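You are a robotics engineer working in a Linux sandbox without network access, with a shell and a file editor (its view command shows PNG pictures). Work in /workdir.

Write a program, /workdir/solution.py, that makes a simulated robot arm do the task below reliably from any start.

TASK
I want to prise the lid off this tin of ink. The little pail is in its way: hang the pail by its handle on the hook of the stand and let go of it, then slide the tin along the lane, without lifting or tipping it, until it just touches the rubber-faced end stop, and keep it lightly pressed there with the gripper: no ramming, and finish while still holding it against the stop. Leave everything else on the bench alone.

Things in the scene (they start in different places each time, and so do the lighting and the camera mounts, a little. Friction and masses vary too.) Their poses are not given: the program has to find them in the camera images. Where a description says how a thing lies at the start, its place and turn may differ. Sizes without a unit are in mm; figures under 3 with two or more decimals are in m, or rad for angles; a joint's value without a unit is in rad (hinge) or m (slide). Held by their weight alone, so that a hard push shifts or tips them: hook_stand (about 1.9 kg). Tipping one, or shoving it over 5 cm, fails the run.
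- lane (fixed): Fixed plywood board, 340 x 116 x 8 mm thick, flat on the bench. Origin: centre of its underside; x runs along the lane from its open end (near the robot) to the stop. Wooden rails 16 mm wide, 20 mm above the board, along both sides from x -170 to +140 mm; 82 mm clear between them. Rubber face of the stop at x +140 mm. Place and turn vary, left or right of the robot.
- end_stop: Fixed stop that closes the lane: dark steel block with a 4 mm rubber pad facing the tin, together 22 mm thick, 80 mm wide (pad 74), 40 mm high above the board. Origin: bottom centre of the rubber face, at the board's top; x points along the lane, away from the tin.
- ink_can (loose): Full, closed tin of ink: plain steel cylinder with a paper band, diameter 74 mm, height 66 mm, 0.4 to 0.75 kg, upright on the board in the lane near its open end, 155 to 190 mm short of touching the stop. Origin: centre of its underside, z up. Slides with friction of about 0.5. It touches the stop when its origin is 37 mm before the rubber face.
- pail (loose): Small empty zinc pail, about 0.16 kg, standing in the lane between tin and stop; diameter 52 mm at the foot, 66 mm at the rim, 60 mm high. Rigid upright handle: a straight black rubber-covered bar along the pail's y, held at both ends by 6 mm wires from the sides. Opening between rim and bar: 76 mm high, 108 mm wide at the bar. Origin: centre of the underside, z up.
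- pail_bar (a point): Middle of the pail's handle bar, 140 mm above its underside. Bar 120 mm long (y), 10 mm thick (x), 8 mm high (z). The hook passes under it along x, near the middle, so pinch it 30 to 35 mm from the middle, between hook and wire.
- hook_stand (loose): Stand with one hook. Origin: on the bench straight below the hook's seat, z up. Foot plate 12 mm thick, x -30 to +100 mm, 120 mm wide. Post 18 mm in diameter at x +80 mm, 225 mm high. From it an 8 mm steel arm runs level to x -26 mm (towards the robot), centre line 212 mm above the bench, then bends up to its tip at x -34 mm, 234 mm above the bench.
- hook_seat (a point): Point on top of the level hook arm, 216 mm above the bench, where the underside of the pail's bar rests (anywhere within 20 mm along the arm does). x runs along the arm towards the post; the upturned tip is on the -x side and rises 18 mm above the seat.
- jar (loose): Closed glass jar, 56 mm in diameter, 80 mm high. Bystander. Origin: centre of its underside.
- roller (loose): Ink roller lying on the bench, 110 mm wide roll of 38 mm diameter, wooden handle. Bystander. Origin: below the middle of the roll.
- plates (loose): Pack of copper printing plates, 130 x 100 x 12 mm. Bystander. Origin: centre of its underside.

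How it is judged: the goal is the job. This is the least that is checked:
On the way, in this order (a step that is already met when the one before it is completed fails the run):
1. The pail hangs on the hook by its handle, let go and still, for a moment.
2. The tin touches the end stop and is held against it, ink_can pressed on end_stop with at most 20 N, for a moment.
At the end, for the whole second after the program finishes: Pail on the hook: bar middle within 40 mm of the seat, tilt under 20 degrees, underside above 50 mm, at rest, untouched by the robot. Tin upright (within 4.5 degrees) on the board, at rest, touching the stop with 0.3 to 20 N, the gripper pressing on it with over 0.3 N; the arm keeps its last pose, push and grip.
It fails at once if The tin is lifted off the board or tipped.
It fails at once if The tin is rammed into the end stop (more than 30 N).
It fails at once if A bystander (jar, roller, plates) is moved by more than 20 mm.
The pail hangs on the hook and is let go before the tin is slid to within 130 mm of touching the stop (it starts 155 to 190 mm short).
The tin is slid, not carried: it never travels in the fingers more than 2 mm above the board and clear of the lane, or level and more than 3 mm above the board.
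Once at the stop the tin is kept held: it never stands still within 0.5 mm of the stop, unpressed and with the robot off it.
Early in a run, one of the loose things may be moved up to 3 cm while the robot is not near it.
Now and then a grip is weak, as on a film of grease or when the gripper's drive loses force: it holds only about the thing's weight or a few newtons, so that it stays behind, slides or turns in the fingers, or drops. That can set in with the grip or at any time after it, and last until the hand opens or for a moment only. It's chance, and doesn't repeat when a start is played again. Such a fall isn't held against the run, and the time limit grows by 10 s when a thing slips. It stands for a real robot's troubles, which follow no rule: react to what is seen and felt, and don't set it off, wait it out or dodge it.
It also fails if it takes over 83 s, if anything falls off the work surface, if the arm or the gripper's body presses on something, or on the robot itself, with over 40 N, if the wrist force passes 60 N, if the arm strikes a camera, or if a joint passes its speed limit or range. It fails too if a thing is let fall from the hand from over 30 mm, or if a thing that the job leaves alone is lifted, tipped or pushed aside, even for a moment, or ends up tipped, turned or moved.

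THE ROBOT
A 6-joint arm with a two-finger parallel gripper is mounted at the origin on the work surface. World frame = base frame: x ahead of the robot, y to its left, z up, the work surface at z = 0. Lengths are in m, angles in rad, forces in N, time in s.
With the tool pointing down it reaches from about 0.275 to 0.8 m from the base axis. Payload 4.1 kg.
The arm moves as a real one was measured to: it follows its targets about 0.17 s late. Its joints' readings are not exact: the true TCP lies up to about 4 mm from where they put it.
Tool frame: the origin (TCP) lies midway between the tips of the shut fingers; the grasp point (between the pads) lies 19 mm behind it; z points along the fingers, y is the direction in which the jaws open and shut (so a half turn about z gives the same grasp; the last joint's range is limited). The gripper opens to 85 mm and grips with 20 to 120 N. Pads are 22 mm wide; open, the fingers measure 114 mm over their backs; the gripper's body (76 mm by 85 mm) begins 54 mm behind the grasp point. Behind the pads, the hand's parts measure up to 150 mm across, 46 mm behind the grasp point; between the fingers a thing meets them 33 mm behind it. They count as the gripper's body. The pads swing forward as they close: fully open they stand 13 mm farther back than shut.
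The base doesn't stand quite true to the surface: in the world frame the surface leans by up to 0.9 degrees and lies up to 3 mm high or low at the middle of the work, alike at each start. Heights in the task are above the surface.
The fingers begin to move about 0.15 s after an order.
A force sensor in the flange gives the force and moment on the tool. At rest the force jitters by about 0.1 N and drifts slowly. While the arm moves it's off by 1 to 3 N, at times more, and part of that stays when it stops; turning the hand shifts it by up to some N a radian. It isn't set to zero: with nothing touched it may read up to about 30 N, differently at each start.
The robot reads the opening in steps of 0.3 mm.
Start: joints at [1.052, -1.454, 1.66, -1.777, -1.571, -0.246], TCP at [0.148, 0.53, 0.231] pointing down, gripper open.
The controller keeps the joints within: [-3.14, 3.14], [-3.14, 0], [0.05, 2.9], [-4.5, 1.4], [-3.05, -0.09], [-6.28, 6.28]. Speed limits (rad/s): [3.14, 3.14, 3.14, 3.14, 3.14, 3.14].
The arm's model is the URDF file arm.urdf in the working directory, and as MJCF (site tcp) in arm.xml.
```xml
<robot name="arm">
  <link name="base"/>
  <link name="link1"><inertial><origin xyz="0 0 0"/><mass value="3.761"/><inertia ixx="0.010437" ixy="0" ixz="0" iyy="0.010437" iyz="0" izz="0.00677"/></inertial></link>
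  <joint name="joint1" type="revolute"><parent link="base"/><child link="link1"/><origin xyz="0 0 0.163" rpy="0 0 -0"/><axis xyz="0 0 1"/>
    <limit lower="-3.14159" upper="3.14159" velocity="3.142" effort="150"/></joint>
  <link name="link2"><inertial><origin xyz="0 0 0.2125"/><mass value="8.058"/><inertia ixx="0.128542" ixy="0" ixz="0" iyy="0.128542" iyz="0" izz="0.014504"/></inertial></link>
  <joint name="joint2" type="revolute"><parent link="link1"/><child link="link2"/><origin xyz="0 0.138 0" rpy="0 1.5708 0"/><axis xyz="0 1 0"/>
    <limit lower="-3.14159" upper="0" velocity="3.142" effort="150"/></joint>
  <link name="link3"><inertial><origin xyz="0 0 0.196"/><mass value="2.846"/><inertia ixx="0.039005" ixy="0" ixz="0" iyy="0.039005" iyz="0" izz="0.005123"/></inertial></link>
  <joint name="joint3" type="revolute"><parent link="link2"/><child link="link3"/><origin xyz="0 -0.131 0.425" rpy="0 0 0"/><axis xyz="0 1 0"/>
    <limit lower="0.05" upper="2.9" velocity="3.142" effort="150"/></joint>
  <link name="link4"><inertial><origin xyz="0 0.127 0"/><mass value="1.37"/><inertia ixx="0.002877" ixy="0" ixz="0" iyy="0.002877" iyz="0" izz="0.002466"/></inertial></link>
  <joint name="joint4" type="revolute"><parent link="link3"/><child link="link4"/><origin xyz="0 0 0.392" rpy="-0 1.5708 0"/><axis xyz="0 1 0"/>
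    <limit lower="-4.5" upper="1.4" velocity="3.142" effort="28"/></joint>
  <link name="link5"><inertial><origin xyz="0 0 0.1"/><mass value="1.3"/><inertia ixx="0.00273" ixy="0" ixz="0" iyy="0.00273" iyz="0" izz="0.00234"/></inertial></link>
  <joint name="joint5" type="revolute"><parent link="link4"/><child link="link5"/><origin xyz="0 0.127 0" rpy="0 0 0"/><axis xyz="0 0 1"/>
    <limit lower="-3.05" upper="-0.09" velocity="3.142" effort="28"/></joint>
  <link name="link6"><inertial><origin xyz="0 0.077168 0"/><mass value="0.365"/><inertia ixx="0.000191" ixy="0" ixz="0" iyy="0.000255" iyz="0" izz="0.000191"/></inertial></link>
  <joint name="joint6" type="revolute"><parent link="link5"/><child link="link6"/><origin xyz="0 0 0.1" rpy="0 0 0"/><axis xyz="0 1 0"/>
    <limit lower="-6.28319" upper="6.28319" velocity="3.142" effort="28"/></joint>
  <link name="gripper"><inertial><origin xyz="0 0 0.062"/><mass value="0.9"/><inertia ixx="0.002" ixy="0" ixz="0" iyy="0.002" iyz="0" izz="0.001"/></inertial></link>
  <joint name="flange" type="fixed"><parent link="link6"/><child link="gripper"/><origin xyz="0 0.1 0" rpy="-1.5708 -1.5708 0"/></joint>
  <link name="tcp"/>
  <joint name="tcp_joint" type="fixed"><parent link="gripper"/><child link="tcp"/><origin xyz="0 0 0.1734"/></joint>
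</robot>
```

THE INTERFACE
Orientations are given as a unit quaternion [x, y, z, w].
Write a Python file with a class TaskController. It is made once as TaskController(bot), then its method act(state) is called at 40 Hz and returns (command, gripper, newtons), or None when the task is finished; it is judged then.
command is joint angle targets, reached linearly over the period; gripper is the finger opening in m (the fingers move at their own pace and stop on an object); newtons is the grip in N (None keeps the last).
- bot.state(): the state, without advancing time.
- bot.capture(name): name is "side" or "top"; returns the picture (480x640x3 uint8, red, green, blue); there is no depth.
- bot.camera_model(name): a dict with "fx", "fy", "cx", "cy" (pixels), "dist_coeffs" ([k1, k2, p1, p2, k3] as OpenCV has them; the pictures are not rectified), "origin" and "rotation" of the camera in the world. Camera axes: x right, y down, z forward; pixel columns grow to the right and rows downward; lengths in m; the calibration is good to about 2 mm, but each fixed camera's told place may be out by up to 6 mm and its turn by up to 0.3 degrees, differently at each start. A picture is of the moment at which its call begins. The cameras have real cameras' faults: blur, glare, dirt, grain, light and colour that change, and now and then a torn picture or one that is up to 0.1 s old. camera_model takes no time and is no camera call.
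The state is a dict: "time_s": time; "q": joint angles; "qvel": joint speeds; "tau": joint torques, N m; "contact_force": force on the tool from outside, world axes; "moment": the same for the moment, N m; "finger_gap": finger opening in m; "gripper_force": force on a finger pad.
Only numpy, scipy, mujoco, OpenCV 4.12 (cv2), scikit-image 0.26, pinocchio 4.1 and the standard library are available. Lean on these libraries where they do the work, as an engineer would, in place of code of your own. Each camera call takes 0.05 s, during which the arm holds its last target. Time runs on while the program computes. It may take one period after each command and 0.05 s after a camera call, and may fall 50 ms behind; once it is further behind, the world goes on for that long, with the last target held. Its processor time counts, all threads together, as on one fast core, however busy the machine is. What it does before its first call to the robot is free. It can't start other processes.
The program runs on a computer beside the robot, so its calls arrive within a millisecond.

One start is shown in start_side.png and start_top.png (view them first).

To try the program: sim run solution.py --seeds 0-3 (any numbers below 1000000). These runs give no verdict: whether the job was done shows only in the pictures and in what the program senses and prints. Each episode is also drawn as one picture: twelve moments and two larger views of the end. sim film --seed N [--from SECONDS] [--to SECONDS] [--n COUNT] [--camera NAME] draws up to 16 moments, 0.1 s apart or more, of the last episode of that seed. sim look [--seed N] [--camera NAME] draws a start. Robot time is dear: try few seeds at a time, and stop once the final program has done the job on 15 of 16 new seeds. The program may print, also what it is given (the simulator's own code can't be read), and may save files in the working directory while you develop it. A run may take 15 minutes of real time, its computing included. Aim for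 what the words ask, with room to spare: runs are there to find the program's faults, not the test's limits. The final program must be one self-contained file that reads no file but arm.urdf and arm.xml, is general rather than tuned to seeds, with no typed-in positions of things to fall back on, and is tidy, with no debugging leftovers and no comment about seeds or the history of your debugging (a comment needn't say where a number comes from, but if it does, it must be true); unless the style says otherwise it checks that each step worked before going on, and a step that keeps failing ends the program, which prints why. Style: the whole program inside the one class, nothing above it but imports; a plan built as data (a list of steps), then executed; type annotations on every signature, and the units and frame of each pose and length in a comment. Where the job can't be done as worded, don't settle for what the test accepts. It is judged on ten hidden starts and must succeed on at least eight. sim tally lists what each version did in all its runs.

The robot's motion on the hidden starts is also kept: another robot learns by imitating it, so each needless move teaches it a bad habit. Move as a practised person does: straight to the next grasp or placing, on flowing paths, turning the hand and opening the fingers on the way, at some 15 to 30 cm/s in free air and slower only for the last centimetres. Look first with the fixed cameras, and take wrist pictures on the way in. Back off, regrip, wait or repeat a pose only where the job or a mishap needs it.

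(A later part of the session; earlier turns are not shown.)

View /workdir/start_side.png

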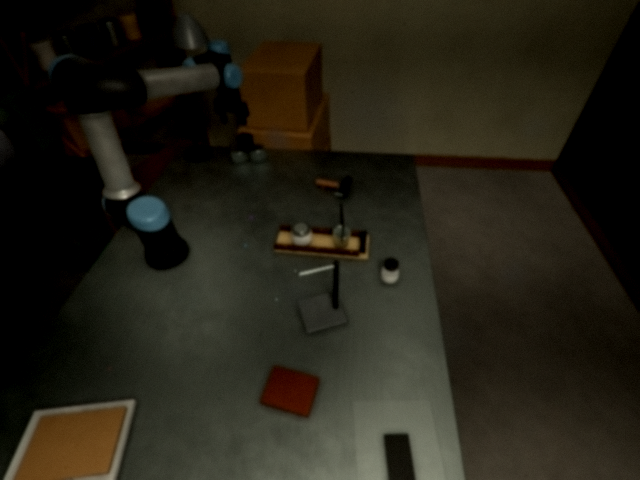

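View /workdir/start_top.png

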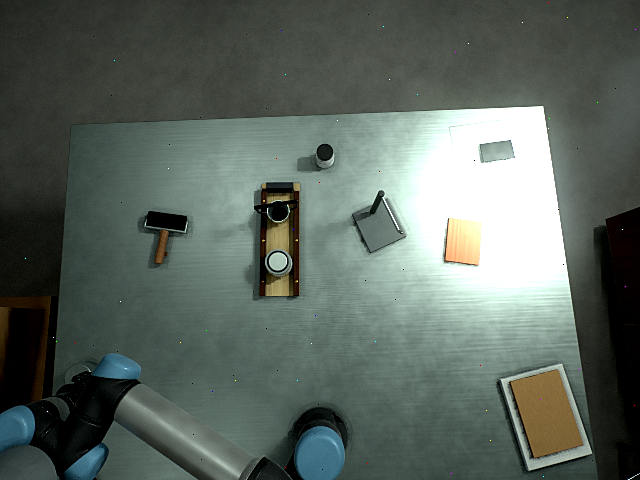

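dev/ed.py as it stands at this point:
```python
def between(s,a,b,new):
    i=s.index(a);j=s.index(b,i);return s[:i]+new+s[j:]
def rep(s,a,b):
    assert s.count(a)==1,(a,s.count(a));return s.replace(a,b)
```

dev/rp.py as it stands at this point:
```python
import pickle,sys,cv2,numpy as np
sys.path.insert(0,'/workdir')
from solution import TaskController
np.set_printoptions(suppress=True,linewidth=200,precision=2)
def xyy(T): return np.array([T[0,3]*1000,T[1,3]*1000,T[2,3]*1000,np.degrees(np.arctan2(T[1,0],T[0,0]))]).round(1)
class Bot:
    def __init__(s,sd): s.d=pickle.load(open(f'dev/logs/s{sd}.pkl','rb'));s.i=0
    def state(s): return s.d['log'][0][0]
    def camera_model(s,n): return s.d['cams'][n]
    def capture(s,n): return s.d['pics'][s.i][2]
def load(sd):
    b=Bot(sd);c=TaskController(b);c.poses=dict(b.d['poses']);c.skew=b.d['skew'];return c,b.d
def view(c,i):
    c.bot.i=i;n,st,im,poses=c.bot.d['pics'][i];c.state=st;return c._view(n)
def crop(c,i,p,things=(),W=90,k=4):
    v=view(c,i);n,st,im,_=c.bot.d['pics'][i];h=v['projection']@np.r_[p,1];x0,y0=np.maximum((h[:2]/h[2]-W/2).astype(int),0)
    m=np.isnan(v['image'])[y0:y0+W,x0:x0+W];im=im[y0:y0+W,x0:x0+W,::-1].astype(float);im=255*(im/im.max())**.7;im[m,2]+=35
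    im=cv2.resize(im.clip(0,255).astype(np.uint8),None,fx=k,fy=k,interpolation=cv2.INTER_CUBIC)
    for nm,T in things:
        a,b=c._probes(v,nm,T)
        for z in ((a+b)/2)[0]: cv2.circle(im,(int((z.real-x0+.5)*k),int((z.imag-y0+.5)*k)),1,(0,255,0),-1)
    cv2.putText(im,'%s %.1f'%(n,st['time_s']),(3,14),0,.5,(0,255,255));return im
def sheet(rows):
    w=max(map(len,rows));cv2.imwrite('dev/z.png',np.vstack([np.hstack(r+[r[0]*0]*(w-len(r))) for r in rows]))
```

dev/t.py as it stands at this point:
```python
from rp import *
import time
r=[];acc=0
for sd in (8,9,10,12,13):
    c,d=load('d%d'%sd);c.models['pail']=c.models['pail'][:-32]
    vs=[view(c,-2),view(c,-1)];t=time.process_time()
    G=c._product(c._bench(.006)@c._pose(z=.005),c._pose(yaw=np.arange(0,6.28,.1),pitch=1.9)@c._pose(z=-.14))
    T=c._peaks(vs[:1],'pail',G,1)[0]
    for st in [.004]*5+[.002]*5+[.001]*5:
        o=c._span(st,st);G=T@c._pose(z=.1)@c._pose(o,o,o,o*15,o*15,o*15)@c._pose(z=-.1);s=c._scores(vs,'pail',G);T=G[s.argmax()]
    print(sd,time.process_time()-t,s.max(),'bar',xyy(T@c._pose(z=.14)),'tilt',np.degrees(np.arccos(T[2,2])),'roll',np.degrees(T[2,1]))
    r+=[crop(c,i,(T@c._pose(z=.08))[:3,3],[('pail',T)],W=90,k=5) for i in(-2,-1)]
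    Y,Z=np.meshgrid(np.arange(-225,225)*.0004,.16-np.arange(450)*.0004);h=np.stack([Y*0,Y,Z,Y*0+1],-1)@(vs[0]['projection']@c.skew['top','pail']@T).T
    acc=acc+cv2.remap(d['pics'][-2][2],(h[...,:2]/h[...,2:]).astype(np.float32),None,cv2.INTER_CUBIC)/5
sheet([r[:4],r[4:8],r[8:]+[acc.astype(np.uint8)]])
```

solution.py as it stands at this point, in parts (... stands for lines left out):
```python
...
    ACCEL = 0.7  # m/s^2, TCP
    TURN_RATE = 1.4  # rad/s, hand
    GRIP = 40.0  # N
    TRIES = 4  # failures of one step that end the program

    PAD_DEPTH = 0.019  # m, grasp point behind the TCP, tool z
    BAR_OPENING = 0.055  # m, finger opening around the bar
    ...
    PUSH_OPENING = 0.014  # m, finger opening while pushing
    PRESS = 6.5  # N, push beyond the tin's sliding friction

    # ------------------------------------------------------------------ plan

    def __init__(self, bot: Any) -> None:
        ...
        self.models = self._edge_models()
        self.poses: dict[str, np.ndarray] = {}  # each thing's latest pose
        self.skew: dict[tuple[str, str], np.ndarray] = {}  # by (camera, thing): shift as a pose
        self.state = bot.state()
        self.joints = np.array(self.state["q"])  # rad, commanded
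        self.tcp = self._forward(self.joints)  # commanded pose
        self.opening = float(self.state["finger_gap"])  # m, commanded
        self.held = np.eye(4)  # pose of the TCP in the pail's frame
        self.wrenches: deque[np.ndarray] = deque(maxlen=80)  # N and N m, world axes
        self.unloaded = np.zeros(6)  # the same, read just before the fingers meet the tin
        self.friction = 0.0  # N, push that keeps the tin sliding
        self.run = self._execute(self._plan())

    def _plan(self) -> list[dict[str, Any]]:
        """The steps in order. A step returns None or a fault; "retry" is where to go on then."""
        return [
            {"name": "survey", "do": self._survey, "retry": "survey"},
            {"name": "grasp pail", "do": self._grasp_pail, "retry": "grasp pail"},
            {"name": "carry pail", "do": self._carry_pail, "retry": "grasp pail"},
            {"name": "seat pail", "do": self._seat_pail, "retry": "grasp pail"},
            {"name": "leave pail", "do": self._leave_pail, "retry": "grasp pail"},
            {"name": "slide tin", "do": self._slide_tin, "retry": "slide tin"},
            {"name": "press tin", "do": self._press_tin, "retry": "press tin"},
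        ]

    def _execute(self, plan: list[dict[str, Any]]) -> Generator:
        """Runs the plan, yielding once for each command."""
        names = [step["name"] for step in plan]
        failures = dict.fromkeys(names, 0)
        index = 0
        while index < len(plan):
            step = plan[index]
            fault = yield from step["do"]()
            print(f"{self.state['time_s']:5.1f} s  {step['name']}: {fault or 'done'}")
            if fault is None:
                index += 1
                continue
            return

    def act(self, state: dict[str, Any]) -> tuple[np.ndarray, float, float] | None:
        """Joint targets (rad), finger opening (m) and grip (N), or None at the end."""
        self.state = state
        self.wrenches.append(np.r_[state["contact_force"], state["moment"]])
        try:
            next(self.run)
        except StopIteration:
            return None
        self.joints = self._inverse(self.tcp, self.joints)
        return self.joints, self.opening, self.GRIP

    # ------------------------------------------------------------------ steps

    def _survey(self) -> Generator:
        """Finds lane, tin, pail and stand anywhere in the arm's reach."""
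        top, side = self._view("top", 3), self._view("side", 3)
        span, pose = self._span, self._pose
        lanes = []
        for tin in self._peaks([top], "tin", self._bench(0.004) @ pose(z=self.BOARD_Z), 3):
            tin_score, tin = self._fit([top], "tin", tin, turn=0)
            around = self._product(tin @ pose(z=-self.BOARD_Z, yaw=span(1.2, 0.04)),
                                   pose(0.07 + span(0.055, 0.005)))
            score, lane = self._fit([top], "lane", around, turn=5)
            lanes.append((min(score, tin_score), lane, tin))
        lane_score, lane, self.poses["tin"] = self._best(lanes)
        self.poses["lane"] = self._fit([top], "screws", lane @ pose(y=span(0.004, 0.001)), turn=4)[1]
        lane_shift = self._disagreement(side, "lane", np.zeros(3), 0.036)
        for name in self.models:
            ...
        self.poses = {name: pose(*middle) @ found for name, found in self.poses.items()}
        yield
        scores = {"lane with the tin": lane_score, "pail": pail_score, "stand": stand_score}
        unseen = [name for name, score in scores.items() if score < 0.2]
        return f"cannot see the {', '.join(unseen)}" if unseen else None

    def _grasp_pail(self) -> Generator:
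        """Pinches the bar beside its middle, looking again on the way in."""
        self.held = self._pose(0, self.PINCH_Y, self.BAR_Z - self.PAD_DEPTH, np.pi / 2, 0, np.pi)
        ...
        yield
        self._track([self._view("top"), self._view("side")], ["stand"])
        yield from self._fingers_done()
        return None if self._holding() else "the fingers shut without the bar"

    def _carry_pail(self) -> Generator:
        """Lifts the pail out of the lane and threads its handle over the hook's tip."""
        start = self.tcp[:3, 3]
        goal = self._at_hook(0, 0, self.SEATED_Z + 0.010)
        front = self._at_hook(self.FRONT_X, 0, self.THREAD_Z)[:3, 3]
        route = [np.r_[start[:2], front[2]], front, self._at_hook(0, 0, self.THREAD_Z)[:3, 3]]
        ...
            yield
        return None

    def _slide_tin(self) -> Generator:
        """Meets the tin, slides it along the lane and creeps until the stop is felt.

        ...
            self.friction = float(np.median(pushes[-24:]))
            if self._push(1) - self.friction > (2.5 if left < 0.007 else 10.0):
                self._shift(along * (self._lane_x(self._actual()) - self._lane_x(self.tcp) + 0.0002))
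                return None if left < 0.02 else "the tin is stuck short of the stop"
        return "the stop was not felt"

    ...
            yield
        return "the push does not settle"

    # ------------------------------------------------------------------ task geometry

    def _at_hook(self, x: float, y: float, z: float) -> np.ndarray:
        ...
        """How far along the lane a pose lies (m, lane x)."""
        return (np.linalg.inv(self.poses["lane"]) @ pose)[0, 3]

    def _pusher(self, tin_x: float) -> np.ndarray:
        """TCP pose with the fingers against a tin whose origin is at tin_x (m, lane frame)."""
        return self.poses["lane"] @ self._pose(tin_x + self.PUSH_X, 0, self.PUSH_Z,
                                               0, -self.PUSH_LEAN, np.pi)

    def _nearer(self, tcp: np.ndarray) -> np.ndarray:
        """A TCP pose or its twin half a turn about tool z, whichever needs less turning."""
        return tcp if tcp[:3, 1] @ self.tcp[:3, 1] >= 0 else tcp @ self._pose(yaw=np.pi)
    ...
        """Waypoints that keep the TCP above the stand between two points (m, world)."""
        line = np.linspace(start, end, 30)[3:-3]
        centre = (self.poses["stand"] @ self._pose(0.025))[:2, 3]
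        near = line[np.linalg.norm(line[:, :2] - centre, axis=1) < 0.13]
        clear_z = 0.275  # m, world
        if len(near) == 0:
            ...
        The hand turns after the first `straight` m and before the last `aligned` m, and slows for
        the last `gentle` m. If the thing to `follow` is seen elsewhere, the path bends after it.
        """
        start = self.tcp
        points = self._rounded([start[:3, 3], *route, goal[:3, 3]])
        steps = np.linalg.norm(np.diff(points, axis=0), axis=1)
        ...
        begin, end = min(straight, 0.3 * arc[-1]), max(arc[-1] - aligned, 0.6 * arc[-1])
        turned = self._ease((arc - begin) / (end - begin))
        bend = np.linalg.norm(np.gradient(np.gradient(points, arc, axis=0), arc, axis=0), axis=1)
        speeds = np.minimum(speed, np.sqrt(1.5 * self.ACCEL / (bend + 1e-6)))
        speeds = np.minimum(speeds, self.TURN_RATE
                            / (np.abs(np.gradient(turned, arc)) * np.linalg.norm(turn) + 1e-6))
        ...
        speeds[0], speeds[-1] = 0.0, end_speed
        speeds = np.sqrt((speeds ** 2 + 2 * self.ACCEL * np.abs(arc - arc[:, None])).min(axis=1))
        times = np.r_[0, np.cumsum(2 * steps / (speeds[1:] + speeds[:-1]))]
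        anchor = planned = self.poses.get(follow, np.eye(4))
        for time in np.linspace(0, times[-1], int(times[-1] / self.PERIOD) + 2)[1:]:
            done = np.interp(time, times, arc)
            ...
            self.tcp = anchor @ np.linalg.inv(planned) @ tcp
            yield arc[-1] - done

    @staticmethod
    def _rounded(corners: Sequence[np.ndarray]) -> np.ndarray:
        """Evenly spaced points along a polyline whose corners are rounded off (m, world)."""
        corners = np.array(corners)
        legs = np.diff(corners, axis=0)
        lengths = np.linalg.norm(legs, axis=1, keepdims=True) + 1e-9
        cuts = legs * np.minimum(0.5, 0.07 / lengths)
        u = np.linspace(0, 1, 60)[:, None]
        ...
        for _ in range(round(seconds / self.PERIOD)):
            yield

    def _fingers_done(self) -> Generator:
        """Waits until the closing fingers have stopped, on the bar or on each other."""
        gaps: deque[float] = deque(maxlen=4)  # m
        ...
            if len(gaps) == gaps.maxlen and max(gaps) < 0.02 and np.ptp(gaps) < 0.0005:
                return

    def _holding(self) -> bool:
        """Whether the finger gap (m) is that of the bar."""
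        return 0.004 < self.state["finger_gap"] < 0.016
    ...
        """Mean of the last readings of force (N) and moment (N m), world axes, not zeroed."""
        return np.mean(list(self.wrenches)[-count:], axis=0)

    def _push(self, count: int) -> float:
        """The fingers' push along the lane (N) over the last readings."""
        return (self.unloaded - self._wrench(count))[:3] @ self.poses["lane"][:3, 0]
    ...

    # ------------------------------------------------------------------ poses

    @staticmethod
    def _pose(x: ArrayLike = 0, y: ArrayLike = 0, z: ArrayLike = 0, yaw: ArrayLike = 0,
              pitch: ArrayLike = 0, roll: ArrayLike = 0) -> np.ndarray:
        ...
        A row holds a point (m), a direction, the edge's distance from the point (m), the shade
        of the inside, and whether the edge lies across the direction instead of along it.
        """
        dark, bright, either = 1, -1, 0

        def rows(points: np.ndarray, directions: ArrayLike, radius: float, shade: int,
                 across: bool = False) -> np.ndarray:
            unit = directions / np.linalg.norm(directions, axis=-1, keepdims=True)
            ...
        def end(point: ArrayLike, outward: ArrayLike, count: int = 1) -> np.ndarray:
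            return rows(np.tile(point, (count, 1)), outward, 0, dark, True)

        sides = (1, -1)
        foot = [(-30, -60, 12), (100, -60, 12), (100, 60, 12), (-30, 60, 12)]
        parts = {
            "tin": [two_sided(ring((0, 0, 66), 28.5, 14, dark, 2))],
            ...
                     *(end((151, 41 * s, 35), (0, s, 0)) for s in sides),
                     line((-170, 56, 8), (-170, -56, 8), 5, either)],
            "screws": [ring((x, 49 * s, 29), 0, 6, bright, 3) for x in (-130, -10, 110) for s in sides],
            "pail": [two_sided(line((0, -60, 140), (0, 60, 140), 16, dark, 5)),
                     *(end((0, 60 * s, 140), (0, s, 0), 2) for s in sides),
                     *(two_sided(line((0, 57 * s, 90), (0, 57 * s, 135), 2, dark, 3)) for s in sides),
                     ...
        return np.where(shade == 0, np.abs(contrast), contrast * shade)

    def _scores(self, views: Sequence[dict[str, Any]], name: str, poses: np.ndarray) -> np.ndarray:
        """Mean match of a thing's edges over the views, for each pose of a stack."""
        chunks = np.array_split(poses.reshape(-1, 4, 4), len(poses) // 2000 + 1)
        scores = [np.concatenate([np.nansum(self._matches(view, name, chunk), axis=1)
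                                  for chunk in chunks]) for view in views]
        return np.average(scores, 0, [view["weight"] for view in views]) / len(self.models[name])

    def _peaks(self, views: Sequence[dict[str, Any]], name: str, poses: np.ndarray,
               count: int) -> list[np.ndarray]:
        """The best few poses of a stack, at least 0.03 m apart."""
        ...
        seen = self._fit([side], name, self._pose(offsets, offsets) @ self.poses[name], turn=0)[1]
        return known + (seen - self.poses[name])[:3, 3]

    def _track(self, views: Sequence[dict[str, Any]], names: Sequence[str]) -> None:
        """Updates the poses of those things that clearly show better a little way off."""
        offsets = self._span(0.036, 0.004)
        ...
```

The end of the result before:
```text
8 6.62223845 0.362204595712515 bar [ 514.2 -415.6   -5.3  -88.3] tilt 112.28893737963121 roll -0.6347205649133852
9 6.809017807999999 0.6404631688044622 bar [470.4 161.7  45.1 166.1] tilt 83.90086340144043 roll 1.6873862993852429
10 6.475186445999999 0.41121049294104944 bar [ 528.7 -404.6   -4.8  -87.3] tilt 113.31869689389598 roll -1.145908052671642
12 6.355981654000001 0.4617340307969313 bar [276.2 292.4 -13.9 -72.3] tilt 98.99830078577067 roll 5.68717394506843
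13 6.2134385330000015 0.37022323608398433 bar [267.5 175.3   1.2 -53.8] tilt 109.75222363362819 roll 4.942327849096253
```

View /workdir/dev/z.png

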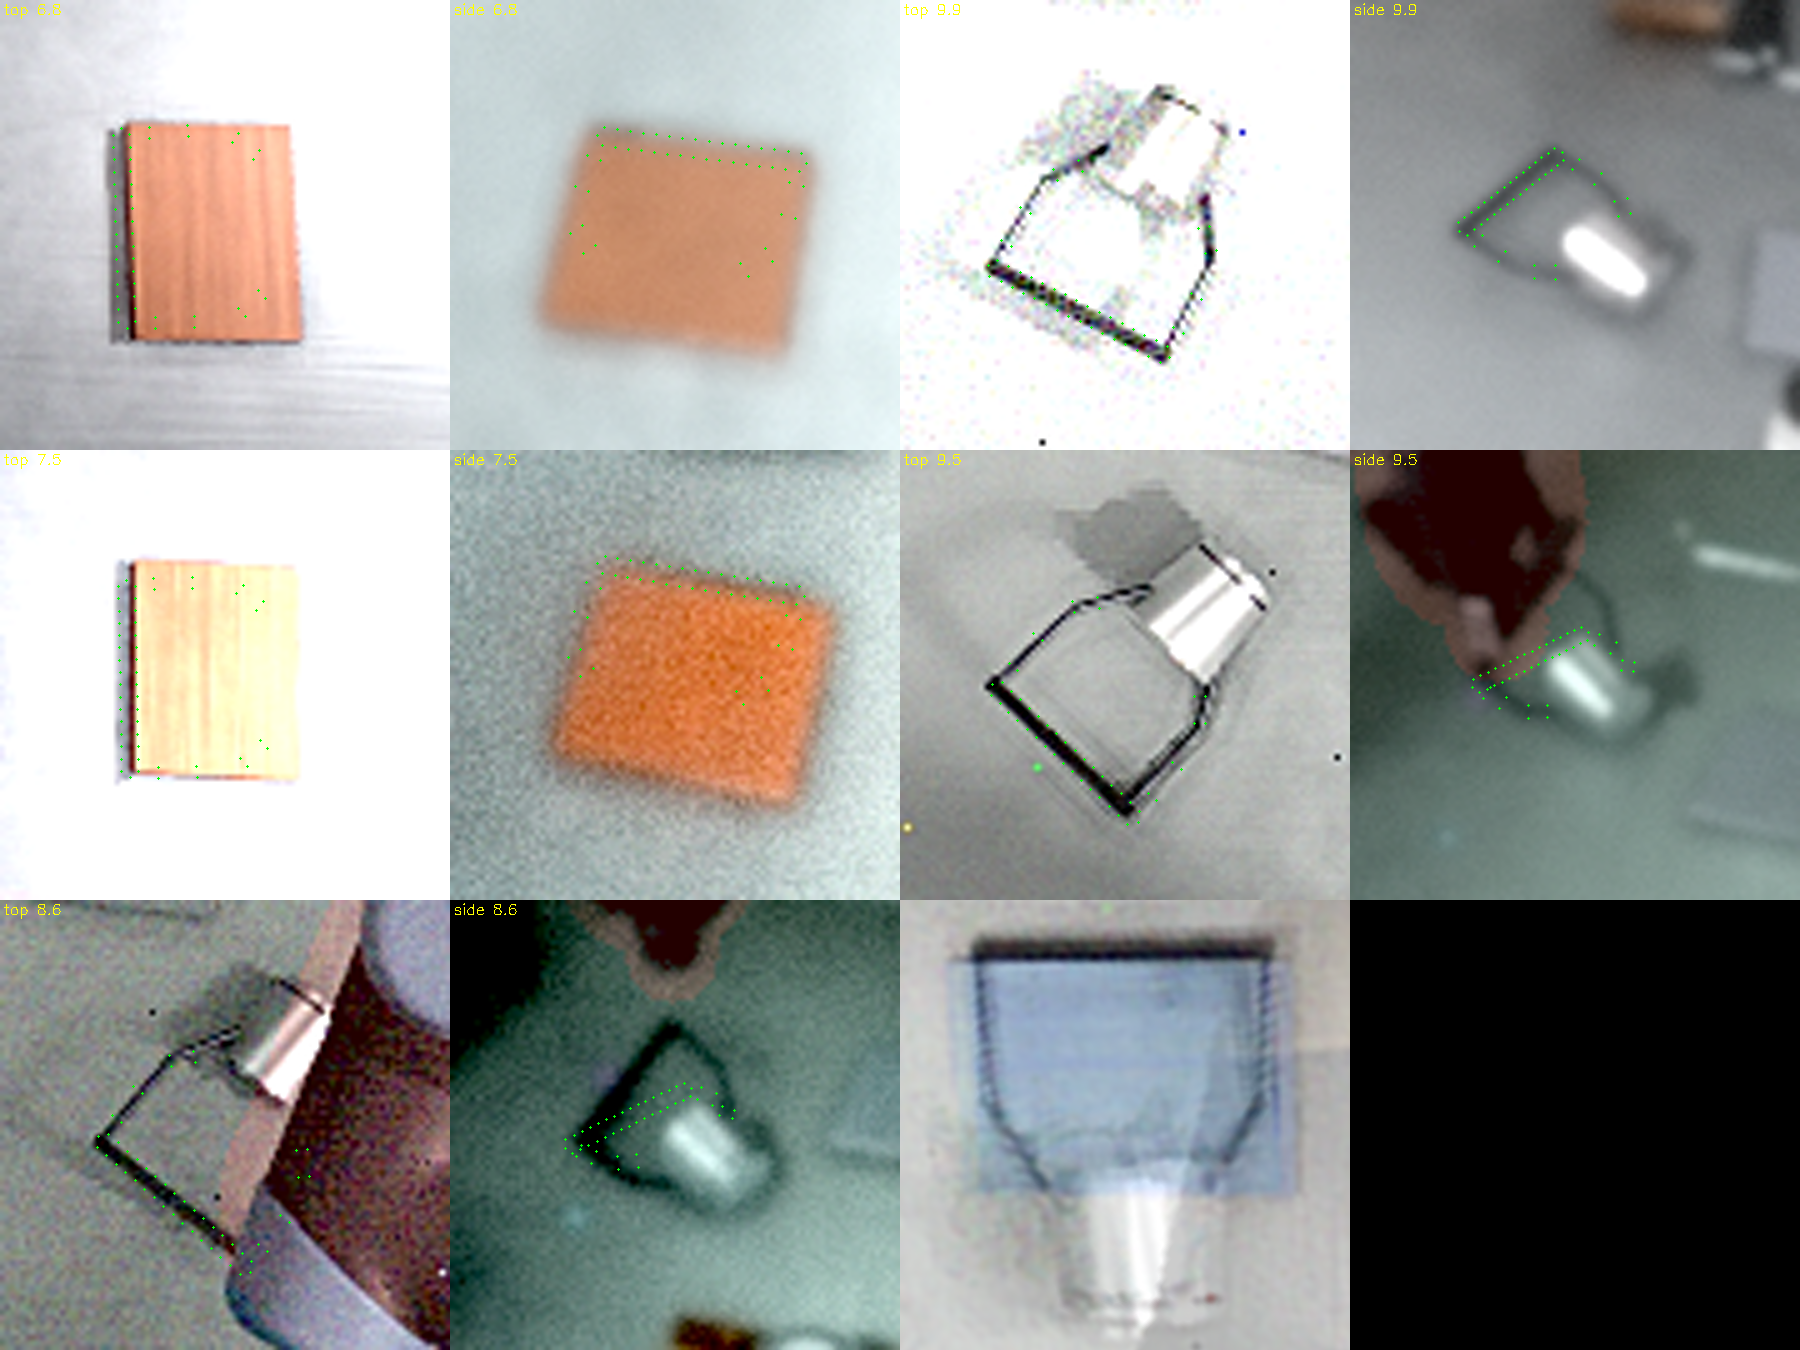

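```bash
cd /workdir; cat > dev/e2.py <<'E'
from ed import *
s=open('solution.py').read()
s=between(s,'    def _plan','    def act','''    def _plan(self) -> list[dict[str, Any]]:
        """The steps. Each returns an outcome; "next" names the step for it, "else" for any other."""
        return [
            {"name": "survey", "do": self._survey,
             "next": {"done": "reach pail"}, "else": "survey"},
            {"name": "reach pail", "do": self._reach_pail,
             "next": {"done": "pinch bar"}, "else": "find pail"},
            {"name": "pinch bar", "do": self._pinch_bar,
             "next": {"done": "carry pail", "the grip is weak": "pinch bar"}, "else": "find pail"},
            {"name": "carry pail", "do": self._carry_pail,
             "next": {"done": "seat pail", self.SLIPPED: "find pail"}, "else": "back out"},
            {"name": "seat pail", "do": self._seat_pail,
             "next": {"done": "reach tin", self.SLIPPED: "find pail"}, "else": "back out"},
            {"name": "reach tin", "do": self._reach_tin,
             "next": {"done": "check pail"}, "else": "find pail"},
            {"name": "check pail", "do": self._check_pail,
             "next": {"done": "slide tin"}, "else": "find pail"},
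            {"name": "slide tin", "do": self._slide_tin,
             "next": {"done": "press tin"}, "else": "give up"},
            {"name": "press tin", "do": self._press_tin,
             "next": {"done": "finish"}, "else": "press tin"},
            # Only after a mishap:
            {"name": "back out", "do": self._back_out,
             "next": {"done": "carry pail", self.SLIPPED: "find pail"}, "else": "give up"},
            {"name": "find pail", "do": self._find_pail,
             "next": {"standing": "reach pail", "fallen": "reach fallen pail", "hanging": "reach tin"},
             "else": "find pail"},
            {"name": "reach fallen pail", "do": self._reach_fallen_pail,
             "next": {"done": "pinch fallen bar", self.BUMPED: "find pail"}, "else": "give up"},
            {"name": "pinch fallen bar", "do": self._pinch_bar,
             "next": {"done": "stand pail up", "the grip is weak": "pinch fallen bar"},
             "else": "find pail"},
            {"name": "stand pail up", "do": self._stand_pail_up, "next": {}, "else": "find pail"},
        ]

    def _execute(self, plan: list[dict[str, Any]]) -> Generator:
        """Runs the plan, yielding once for each command."""
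        steps = {step["name"]: step for step in plan}
        tries = dict.fromkeys(steps, 0)
        name = plan[0]["name"]
        while name != "finish":
            step = steps[name]
            tries[name] += 1
            outcome = yield from step["do"]()
            print(f"{self.state['time_s']:5.1f} s  {name}: {outcome}")
            name = step["next"].get(outcome, step["else"])
            if name == "give up" or tries.get(name) == self.TRIES:
                print(f"Giving up at '{step['name']}', try {tries[step['name']]}: {outcome}.")
                return
        print(f"Finished, pressing the tin on the stop with {self._push(8) - self.friction:.1f} N.")

''')
s=rep(s,'''        span, pose = self._span, self._pose
        lanes''','''        span, pose = self._span, self._pose
        self.first_view, self.skew = top, {}
        lanes''')
s=rep(s,'if unseen else None','if unseen else "done"')
s=between(s,'    def _grasp_pail','    def _slide_tin','''    def _reach_pail(self) -> Generator:
        """Brings the open fingers round the bar, beside its middle, looking again on the way."""
        if self.poses["pail"][:3, 0] @ self.poses["stand"][:3, 0] < 0:
            self.poses["pail"] = self.poses["pail"] @ self._pose(yaw=np.pi)
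        pinch = self._pose(0, self.PINCH_Y, self.BAR_Z - self.PAD_DEPTH, np.pi / 2, 0, np.pi)
        goal = self._nearer(self.poses["pail"] @ pinch)
        if not self._has_room(goal):
            return "the hand has no room where the pail stands"
        self.held = np.linalg.inv(self.poses["pail"]) @ goal
        self.opening = self.BAR_OPENING
        above = goal[:3, 3] + (0, 0, 0.09)
        path = self._path([*self._over_stand(self.tcp[:3, 3], above), above], goal,
                          aligned=0.07, gentle=0.03)
        return (yield from self._follow(path, watch="pail", looks=[(0.30, "top"), (0.10, "side")]))

    def _pinch_bar(self) -> Generator:
        """Shuts the fingers on the bar, and meanwhile looks whether the stand has moved."""
        yield from self._let_go()
        self.opening = 0.0
        yield
        self._track("stand", ["top", "side"])
        gaps: deque[float] = deque(maxlen=4)  # m
        for _ in self._wait(2.0):
            yield
            gaps.append(self.state["finger_gap"])
            if len(gaps) == gaps.maxlen and max(gaps) < 0.02 and np.ptp(gaps) < 0.0005:
                break
        if not self._holding():
            return "the fingers missed the bar"
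        return "done" if self.state["gripper_force"] > self.GRIP / 4 else "the grip is weak"

    def _carry_pail(self) -> Generator:
        """Lifts the pail and threads its handle over the hook's tip, looking again on the way."""
        front = self._at_hook(self.FRONT_X, 0, self.THREAD_Z)[:3, 3]
        route = [np.r_[self.tcp[:2, 3], front[2]], front, self._at_hook(0, 0, self.THREAD_Z)[:3, 3]]
        x, y, _ = self._bar_on_stand(self.tcp)
        if x > self.FRONT_X:  # go round the tip, not across the hook
            route.insert(1, self._at_hook(self.FRONT_X, np.sign(y) * 0.09, self.THREAD_Z)[:3, 3])
        path = self._path(route, self._at_hook(0, 0, self.SEATED_Z + 0.022), end_speed=0.04,
                          straight=0.04, aligned=0.13, gentle=0.03)
        return (yield from self._follow(path, carrying=True, watch="stand", looks=[(0.15, "side")]))

    def _seat_pail(self) -> Generator:
        """Lowers the bar until the hook takes the pail's weight."""
        if (yield from self._lower(self._bar_on_stand(self.tcp)[2] - self.SEATED_Z)):
            return "done"
        if not self._holding():
            return self.SLIPPED
        # A slack grip lets the bar ride up the pads unfelt, so the side camera decides.
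        return "done" if self._on_hook([self._view("side")])[0] > self.SEEN else "no hook under the bar"

    def _reach_tin(self) -> Generator:
        """Lets go of the pail, rises clear of it and goes down behind the tin."""
        self.opening = self.BAR_OPENING
        yield
        self._track("tin", ["top", "side"])
        yield from self._let_go()
        behind_x = self._lane_x(self.poses["tin"]) + self.PUSH_X - 0.024  # m, lane x
        goal = self._nearer(self.poses["lane"]
                            @ self._pose(behind_x, 0, self.PUSH_Z, 0, -self.PUSH_LEAN, np.pi))
        up = np.r_[self.tcp[:2, 3], self.CLEAR_Z]
        above = goal[:3, 3] + (0, 0, 0.11)
        path = self._path([up, *self._over_stand(up, above), above], goal,
                          straight=0.06, aligned=0.08, gentle=0.02)
        outcome = yield from self._follow(path[:len(path) // 2])
        if outcome != "done":
            return outcome
        self.opening = self.PUSH_OPENING
        return (yield from self._follow(path[len(path) // 2:]))

    def _check_pail(self) -> Generator:
        """Sees that the pail hangs before the tin is touched."""
        score, self.poses["pail"] = self._on_hook([self._view("top"), self._view("side")])
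        yield
        return "done" if score > self.SEEN else "the pail is not seen on the hook"

''')
s=rep(s,'return None if left < 0.02','return "done" if left < 0.02')
s=rep(s,'''0.4:
                return None''','''0.4:
                return "done"''')
s=rep(s,'    # ------------------------------------------------------------------ task geo','''    # ------------------------------------------------------------------ steps after a mishap

    def _back_out(self) -> Generator:
        """Draws the pail back from the stand and finds the stand again."""
        y = self._bar_on_stand(self.tcp)[1]
        path = self._path([], self._at_hook(self.FRONT_X - 0.04, y, self.THREAD_Z))
        outcome = yield from self._follow(path, carrying=True)
        yield from self._wait(2 * self.LAG)
        self._track("stand", ["top", "side"])
        return outcome

    def _find_pail(self) -> Generator:
        """Clears the cameras' view, a little and then wholly, and finds how the pail came to rest."""
        yield from self._let_go()
        bearing = np.arctan2(self.poses["pail"][1, 3], self.poses["pail"][0, 3])
        for radius, angle, needed in ((0.33, bearing, 1.5 * self.SEEN),
                                      (0.45, min(bearing + 1.1, 1.3), self.SEEN)):  # m, rad, score
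            goal = self._pose(radius * np.cos(angle), radius * np.sin(angle), self.CLEAR_Z)
            upright = Rotation.align_vectors([(0, 0, -1)], [self.tcp[:3, 2]])[0]
            goal[:3, :3] = upright.as_matrix() @ self.tcp[:3, :3]
            yield from self._follow(self._path([np.r_[self.tcp[:2, 3], self.CLEAR_Z]], goal, straight=0.06))
            yield from self._wait(self.LAG)
            score, posture, self.poses["pail"] = self._search_pail()
            if score < needed:
                continue
            self._track("tin", ["top"])
            for _ in range(0 if posture == "hanging" else 12):  # until it stops rolling or rocking
                yield from self._wait(0.25)
                before = self.poses["pail"]
                self.poses["pail"] = self._refit([self._view("top"), self._view("side")], posture, before)[1]
                if np.linalg.norm((self.poses["pail"] - before)[:2] @ (0, 0, self.BAR_Z, 1)) < 0.003:
                    break
            return posture
        return "cannot see the pail"

    def _reach_fallen_pail(self) -> Generator:
        """Brings the open fingers down round the middle of a lying pail's bar."""
        bar = self.poses["pail"] @ self._pose(z=self.BAR_Z)
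        heading = np.arctan2(bar[1, 2], bar[0, 2])
        goal = self._nearer(self._pose(*bar[:2, 3], max(bar[2, 3] - self.PAD_DEPTH, 0.015),
                                       heading + np.pi / 2, 0, np.pi))
        if not self._has_room(goal):
            return "the hand has no room where the pail lies"
        self.opening = self.BAR_OPENING
        above = goal[:3, 3] + (0, 0, 0.14)
        path = self._path([*self._over_stand(self.tcp[:3, 3], above), above], goal,
                          aligned=0.10, gentle=0.07)
        return (yield from self._follow(path))

    def _stand_pail_up(self) -> Generator:
        """Carries the level pail to the lane, tips the hand until it is nearly upright, sets it down."""
        lean = 1.3  # rad, hand from the vertical; the pail rocks the rest of the way by itself
        foot = (self.poses["lane"] @ self._pose(0.07, 0, self.BOARD_Z))[:3, 3]  # m, world
        side = np.sign(foot[1] - self.poses["stand"][1, 3])  # the hand leans away from the stand
        # Leaning square to the arm's plane needs joint 5 alone and keeps the wrist high.
        off_plane = 0.134 - side * 0.21  # m, foot from that plane
        heading = np.arctan2(foot[1], foot[0]) - np.arcsin(off_plane / np.hypot(*foot[:2]))
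        place = self._pose(*foot, heading + side * np.pi / 2)  # x: from the bar towards the hand
        twin = np.sign(self.tcp[:3, 1] @ self.poses["pail"][:3, 2])
        held = self._pose(0, 0, -self.PAD_DEPTH, -twin * np.pi / 2, 0, np.pi)  # TCP from the bar
        over = place @ self._pose(-0.037, 0, self.CLEAR_Z) @ held
        tipped = place @ self._pose(-0.037, 0, 0.142 + 0.025, 0, lean) @ held
        for route, goal in (([np.r_[self.tcp[:2, 3], self.CLEAR_Z + 0.02]], over), ([], tipped)):
            path = self._path(route, goal, straight=0.2 * len(route), aligned=0.02)
            if (outcome := (yield from self._follow(path, carrying=True))) != "done":
                yield from self._lower(self.tcp[2, 3])
                return outcome
        yield from self._lower(0.025)
        self.poses["pail"] = place
        yield from self._let_go()
        return (yield from self._follow(self._path([], self.tcp @ self._pose(z=-0.09), gentle=0.09)))

    # ------------------------------------------------------------------ task geo''')
s=between(s,'    def _pusher','    def _nearer','''    def _bar_on_stand(self, tcp: np.ndarray) -> np.ndarray:
        """Middle of the held bar (m, stand frame) at a TCP pose."""
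        pail = np.linalg.inv(self.poses["stand"]) @ tcp @ np.linalg.inv(self.held)
        return pail[:3] @ (0, 0, self.BAR_Z, 1)

    def _has_room(self, tcp: np.ndarray) -> bool:
        """Whether a low TCP pose is within reach and keeps the hand clear of hook and post."""
        hook = (self.poses["stand"] @ self._pose(np.linspace(-0.034, 0.08, 8)))[:, :2, 3]
        apart = (hook - tcp[:2, 3]) @ tcp[:2, :2]  # m, tool x and y
        return 0.275 < np.hypot(*tcp[:2, 3]) < 0.8 and (np.abs(apart) > (0.055, 0.09)).any(axis=1).all()

''')
s=between(s,'        near = line[','    # ----------','''        near = line[np.linalg.norm(line[:, :2] - centre, axis=1) < 0.14]
        ends = near[::max(len(near) - 1, 1)]
        return [np.r_[point[:2], self.CLEAR_Z] for point in ends
                if point[2] < self.CLEAR_Z and np.linalg.norm(point[:2] - start[:2]) > 0.07]

''')
s=between(s,'    def _move','        start = self.tcp\n        points','''    def _path(self, route: Sequence[np.ndarray], goal: np.ndarray, end_speed: float = 0.0,
              straight: float = 0.0, aligned: float = 0.0,
              gentle: float = 0.0) -> list[tuple[np.ndarray, float]]:
        """TCP poses, one a period, past the route's points (m, world) to a goal pose, with the m left.

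        The hand turns after the first `straight` m and before the last `aligned` m, and it slows
        for the last `gentle` m.
        """
''')
s=rep(s,'np.minimum(speed, np.sqrt(1.5','np.minimum(self.SPEED, np.sqrt(1.5')
s=between(s,'        anchor = planned','    @staticmethod\n    def _rounded','''        done = np.interp(np.linspace(0, times[-1], int(times[-1] / self.PERIOD) + 2)[1:], times, arc)
        poses = np.tile(np.eye(4), (len(done), 1, 1))
        turns = Rotation.from_rotvec(np.outer(np.interp(done, arc, turned), turn))
        poses[:, :3, :3] = turns.as_matrix() @ start[:3, :3]
        poses[:, :3, 3] = np.column_stack([np.interp(done, arc, column) for column in points.T])
        return list(zip(poses, arc[-1] - done))

    def _follow(self, path: Sequence[tuple[np.ndarray, float]], carrying: bool = False,
                watch: str = "lane", looks: Sequence[tuple[float, str]] = ()) -> Generator:
        """Runs a path, stopping at a bump or a slip.

        At each of the looks (m left, camera) the watched thing is found again; if it has moved,
        the path bends after it.
        """
        looks = list(looks)
        anchor = planned = self.poses[watch]
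        for tcp, left in path:
            if looks and left < looks[0][0]:
                self._track(watch, [looks.pop(0)[1]])
            anchor = self._blend(anchor, self.poses[watch], 0.18)
            self.tcp = anchor @ np.linalg.inv(planned) @ tcp
            yield
            if carrying and not self._holding():
                self.poses["pail"] = self._pose(*self.tcp[:2, 3])
                return self.SLIPPED
            if np.linalg.norm(self._jolt()) > self.BUMP:
                self.tcp = self._blend(self.tcp, self._actual(), 1.3)
                yield from self._wait(0.6)
                return self.BUMPED
        return "done"

    def _lower(self, gap: float) -> Generator:
        """Lowers the held pail onto a support expected `gap` m below; returns whether it was felt."""
        level = self.tcp[2, 3] - gap  # m, world z of the TCP
        while self.tcp[2, 3] > level - 0.016 and self._holding():
            speed = np.clip(1.8 * (self.tcp[2, 3] - level), 0.018, 0.05)  # m/s
            self._shift((0, 0, -speed * self.PERIOD))
            yield
            height = self._actual()[2, 3]
            if self._jolt()[2] > (2.5 if height < level + 0.012 else 6.0):
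                self._shift((0, 0, height - self.tcp[2, 3]))
                return True
        return False

''')
s=rep(s,'''        corners = np.array(corners)
''','''        corners = np.array(corners)
        corners[-1, 2] += 1e-5  # so that a path always has a length
''')
s=between(s,'    def _fingers_done','    def _holding','''    def _let_go(self) -> Generator:
        """Opens the fingers and waits until they are off the bar."""
        self.opening = self.BAR_OPENING
        for _ in self._wait(1.0):
            if self.state["finger_gap"] > 0.025:
                return
            yield

''')
s=rep(s,'    def _push(','''    def _jolt(self) -> np.ndarray:
        """The force now less that of a moment ago (N, world axes), which cancels the sensor's drift."""
        return (self.wrenches[-1] - np.median(self.wrenches, axis=0))[:3]

    def _push(''')
s=rep(s,'deque(maxlen=80)','deque(maxlen=20)')
s=rep(s,'''    TRIES = 4  # failures of one step that end the program
''','''    BUMP = 10.0  # N, sudden force that stops a move
    SEEN = 0.22  # least score, on a scale to 1, at which a thing counts as seen
    TRIES = 5  # runs of one step before the program gives up
    SLIPPED = "the pail slipped out of the fingers"
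    BUMPED = "something is in the way"
''')
s=rep(s,'score < 0.2]','score < self.SEEN]')
s=rep(s,"        self.state = bot.state()\n","        self.first_view: dict[str, Any] = {}  # from the top, before anything is touched\n        self.state = bot.state()\n")
s=between(s,'            "pail": [two','            "post"','''            "pail": [*handle(16, 2), two_sided(ring((0, 0, 60), 32, 16, bright, 1))],
            "handle": handle(8, 4),
''')
s=rep(s,'''        sides = (1, -1)
''','''        def handle(on_bar: int, on_wire: int) -> list[np.ndarray]:
            wires = [((0, y * s, z), (0, 57 * s, 80)) for y, z in ((57, 135), (36, 50)) for s in sides]
            return [two_sided(line((0, -60, 140), (0, 60, 140), on_bar, dark, 5)),
                    *(end((0, 60 * s, 140), (0, s, 0), 2) for s in sides),
                    *(two_sided(line(a, b, on_wire, dark, 3)) for a, b in wires)]

''')
s=rep(s,"= 1, -1, 0\n","= 1, -1, 0\n        sides = (1, -1)\n")
s=s[:s.index('    def _track')]+'''    def _track(self, name: str, cameras: Sequence[str]) -> None:
        """Looks for a thing near its known pose; if in doubt, both cameras look once more."""
        offsets = self._span(0.036, 0.004)
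        nearby = self.poses[name] @ self._pose(offsets, offsets, 0, self._span(0.1, 0.1))
        unmoved = self.poses[name] @ self._pose(*[self._span(0.002, 0.002)] * 2)
        views = []
        for more in (cameras, ("top", "side")):
            views += [self._view(camera) for camera in more]
            score, pose = self._fit(views, name, nearby)
            if score > self.SEEN and score - self._scores(views, name, unmoved).max() < 0.07:
                return
        if score > self.SEEN:
            self.poses[name] = pose

    def _on_hook(self, views: Sequence[dict[str, Any]]) -> tuple[float, np.ndarray]:
        """Score and pose of the best match for a pail that hangs on the hook."""
        span = self._span
        bars = self._pose(span(0.028, 0.004), span(0.016, 0.004), self.SEATED_Z,
                          span(0.1, 0.1), 0, span(0.21, 0.07))
        return self._fit(views, "pail", self.poses["stand"] @ bars @ self._pose(z=-self.BAR_Z))

    def _search_pail(self) -> tuple[float, str, np.ndarray]:
        """Score, posture and pose of the pail, within 0.3 m of where it was last known to be."""
        views = [self._view("top", 3), self._view("side", 3)]
        spots = self._pose(*self.poses["pail"][:2, 3]) @ self._pose(*[self._span(0.3, 0.006)] * 2)
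        spots = spots[np.linalg.norm((spots - self.poses["pail"])[:, :2, 3], axis=1) < 0.3]
        score, pose = self._on_hook(views)
        found = [(score + 0.05, "hanging", pose)]

        yaws = np.arange(0, 2 * np.pi, 0.1)
        upright = self._product(spots, self._pose(z=self.BOARD_Z / 2, yaw=yaws[yaws < np.pi]))
        # On its side the pail rests on its cone, the axis rising 0.116 rad towards the handle.
        lying = self._pose(z=0.039, yaw=yaws, pitch=np.pi / 2 - 0.116) @ self._pose(z=-0.11)
        guesses = [("standing", pose) for pose in self._peaks(views[:1], "pail", upright, 3)]
        guesses += [("fallen", pose) for pose in self._peaks(views[:1], "handle", self._product(spots, lying), 24)
                    if self._scores([self.first_view], "handle", pose) < 0.7 * self._scores(views[:1], "handle", pose)]
        for posture, guess in guesses[:9]:
            score, pose = self._refit(views, posture, guess)
            found.append((score, posture, pose))
        return self._best(found)

    def _refit(self, views: Sequence[dict[str, Any]], posture: str,
               guess: np.ndarray) -> tuple[float, np.ndarray]:
        """Score and pose of a standing or fallen pail near a guessed pose."""
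        span, pose = self._span, self._pose
        if posture == "standing":
            return self._fit(views, "pail", guess @ pose(*[span(0.012, 0.004)] * 2, 0, span(0.2, 0.1)))
        stages = [pose(span(0.024, 0.008), span(0.016, 0.004), span(0.012, 0.004),
                       span(0.75, 0.15), 0, span(0.2, 0.1))]
        for step in (0.004, 0.004, 0.003, 0.002, 0.002, 0.001, 0.001):  # m
            stages.append(pose(*[span(step, step)] * 3, *[15 * span(step, step)] * 3))
        for changes in stages:  # about the middle of the handle
            trials = guess @ pose(z=0.11) @ changes @ pose(z=-0.11)
            scores = self._scores(views, "handle", trials)
            guess = trials[scores.argmax()]
        return float(scores.max()), guess
'''
s=between(s,'        """Mean match of a thing','    def _peaks','''        """Mean match of a thing's unhidden edges over the views, for each pose of a stack."""
        weights = [view["weight"] for view in views]
        scores = []
        for chunk in np.array_split(poses.reshape(-1, 4, 4), len(poses) // 1000 + 1):
            matches = np.array([self._matches(view, name, chunk) for view in views])
            shown = np.isfinite(matches)
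            share = np.average(shown.mean(axis=2), 0, weights)
            total = np.average(np.where(shown, matches, 0).mean(axis=2), 0, weights)
            scores.append(total / (0.3 + 0.7 * share))  # hidden edges count a little against it
        return np.concatenate(scores)

''')
open('solution.py','w').write(s)
w=open('dev/wrap.py').read()
w=between(w,'    def _note','    def hook','''    def _track(s,name,cams):
        o=s.poses[name];n=len(s.bot.pics);super()._track(name,cams)
        if len(s.bot.pics)-n>len(cams): print('       track %.1f'%s.state['time_s'],name,cams,(np.array(xyy(s.poses[name]))-xyy(o)).round(1).tolist())
    def _on_hook(s,v):
        r=super()._on_hook(v);T=np.linalg.inv(s.poses['stand'])@r[1]@s._pose(z=.14);print('       hook %.2f'%r[0],xyy(T),'roll %.0f'%np.degrees(T[2,1]));return r
    def _search_pail(s):
        r=super()._search_pail();print('       search %.2f'%r[0],r[1],xyy(r[2]@s._pose(z=.14)),r[2][2,:3].round(2));return r
''')
open('dev/wrap.py','w').write(w)
E
python dev/e2.py; cat > dev/t.py <<'E'
from rp import *
import time
r=[]
for sd in (8,9,10,11,12,13):
    c,d=load('d%d'%sd)
    for k in('top','side'): c.skew[k,'handle']=c.skew[k,'pail']
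    c.first_view=view(c,0);vs={'top':view(c,-2),'side':view(c,-1)}
    c.poses['pail']=c._pose(*[l[2][:2,3] for l in d['log'] if l[0]['gripper_force']>5 and l[0]['finger_gap']>.005][-1])
    ov=c._view;c._view=lambda n,f=1:vs[n];t=time.process_time()
    s,p,T=c._search_pail();c._view=ov
    print(sd,round(time.process_time()-t,2),round(s,2),p,'bar',xyy(T@c._pose(z=.14)),T[2,:3],'hook',np.array([c._on_hook(v)[0] for v in([vs['top'],vs['side']],[vs['side']])]))
    r+=[crop(c,i,(T@c._pose(z=.08))[:3,3],[('handle',T)],W=90,k=5) for i in(-2,-1)]
sheet([r[:4],r[4:8],r[8:]])
for sd in range(2,8):
    c,d=load(sd);print(sd,np.array([c._on_hook(v)[0] for v in([view(c,-2),view(c,-1)],[view(c,13)],[view(c,8),view(c,9)])]))
E
OMP_NUM_THREADS=1 python dev/t.py
```

View /workdir/dev/z.png

```text
8 2.2 0.58 fallen bar [381.1 259.2  32.9  37.7] [-0.8  -0.59  0.07] hook [0.11 0.05]
9 2.52 0.6 fallen bar [470.1 163.   43.9 172.7] [-0.99  0.05  0.12] hook [0.06 0.07]
10 2.25 0.65 fallen bar [ 522.9 -186.9   31.4  174.6] [-0.88 -0.46  0.11] hook [0.06 0.12]
11 2.19 0.35 hanging bar [433.  -62.9 220.  -22.1] [0. 0. 1.] hook [0.3  0.38]
12 2.33 0.58 fallen bar [278.7 285.1  39.9  54.4] [-0.78 -0.62  0.1 ] hook [0.07 0.08]
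13 2.49 0.64 fallen bar [273.2 175.3  39.2  61.7] [-0.74 -0.66  0.15] hook [0.07 0.11]
2 [0.36 0.32 0.09]
3 [0.45 0.34 0.08]
4 [0.38 0.37 0.11]
5 [0.33 0.21 0.04]
6 [0.43 0.35 0.06]
7 [0.5  0.24 0.09]
```

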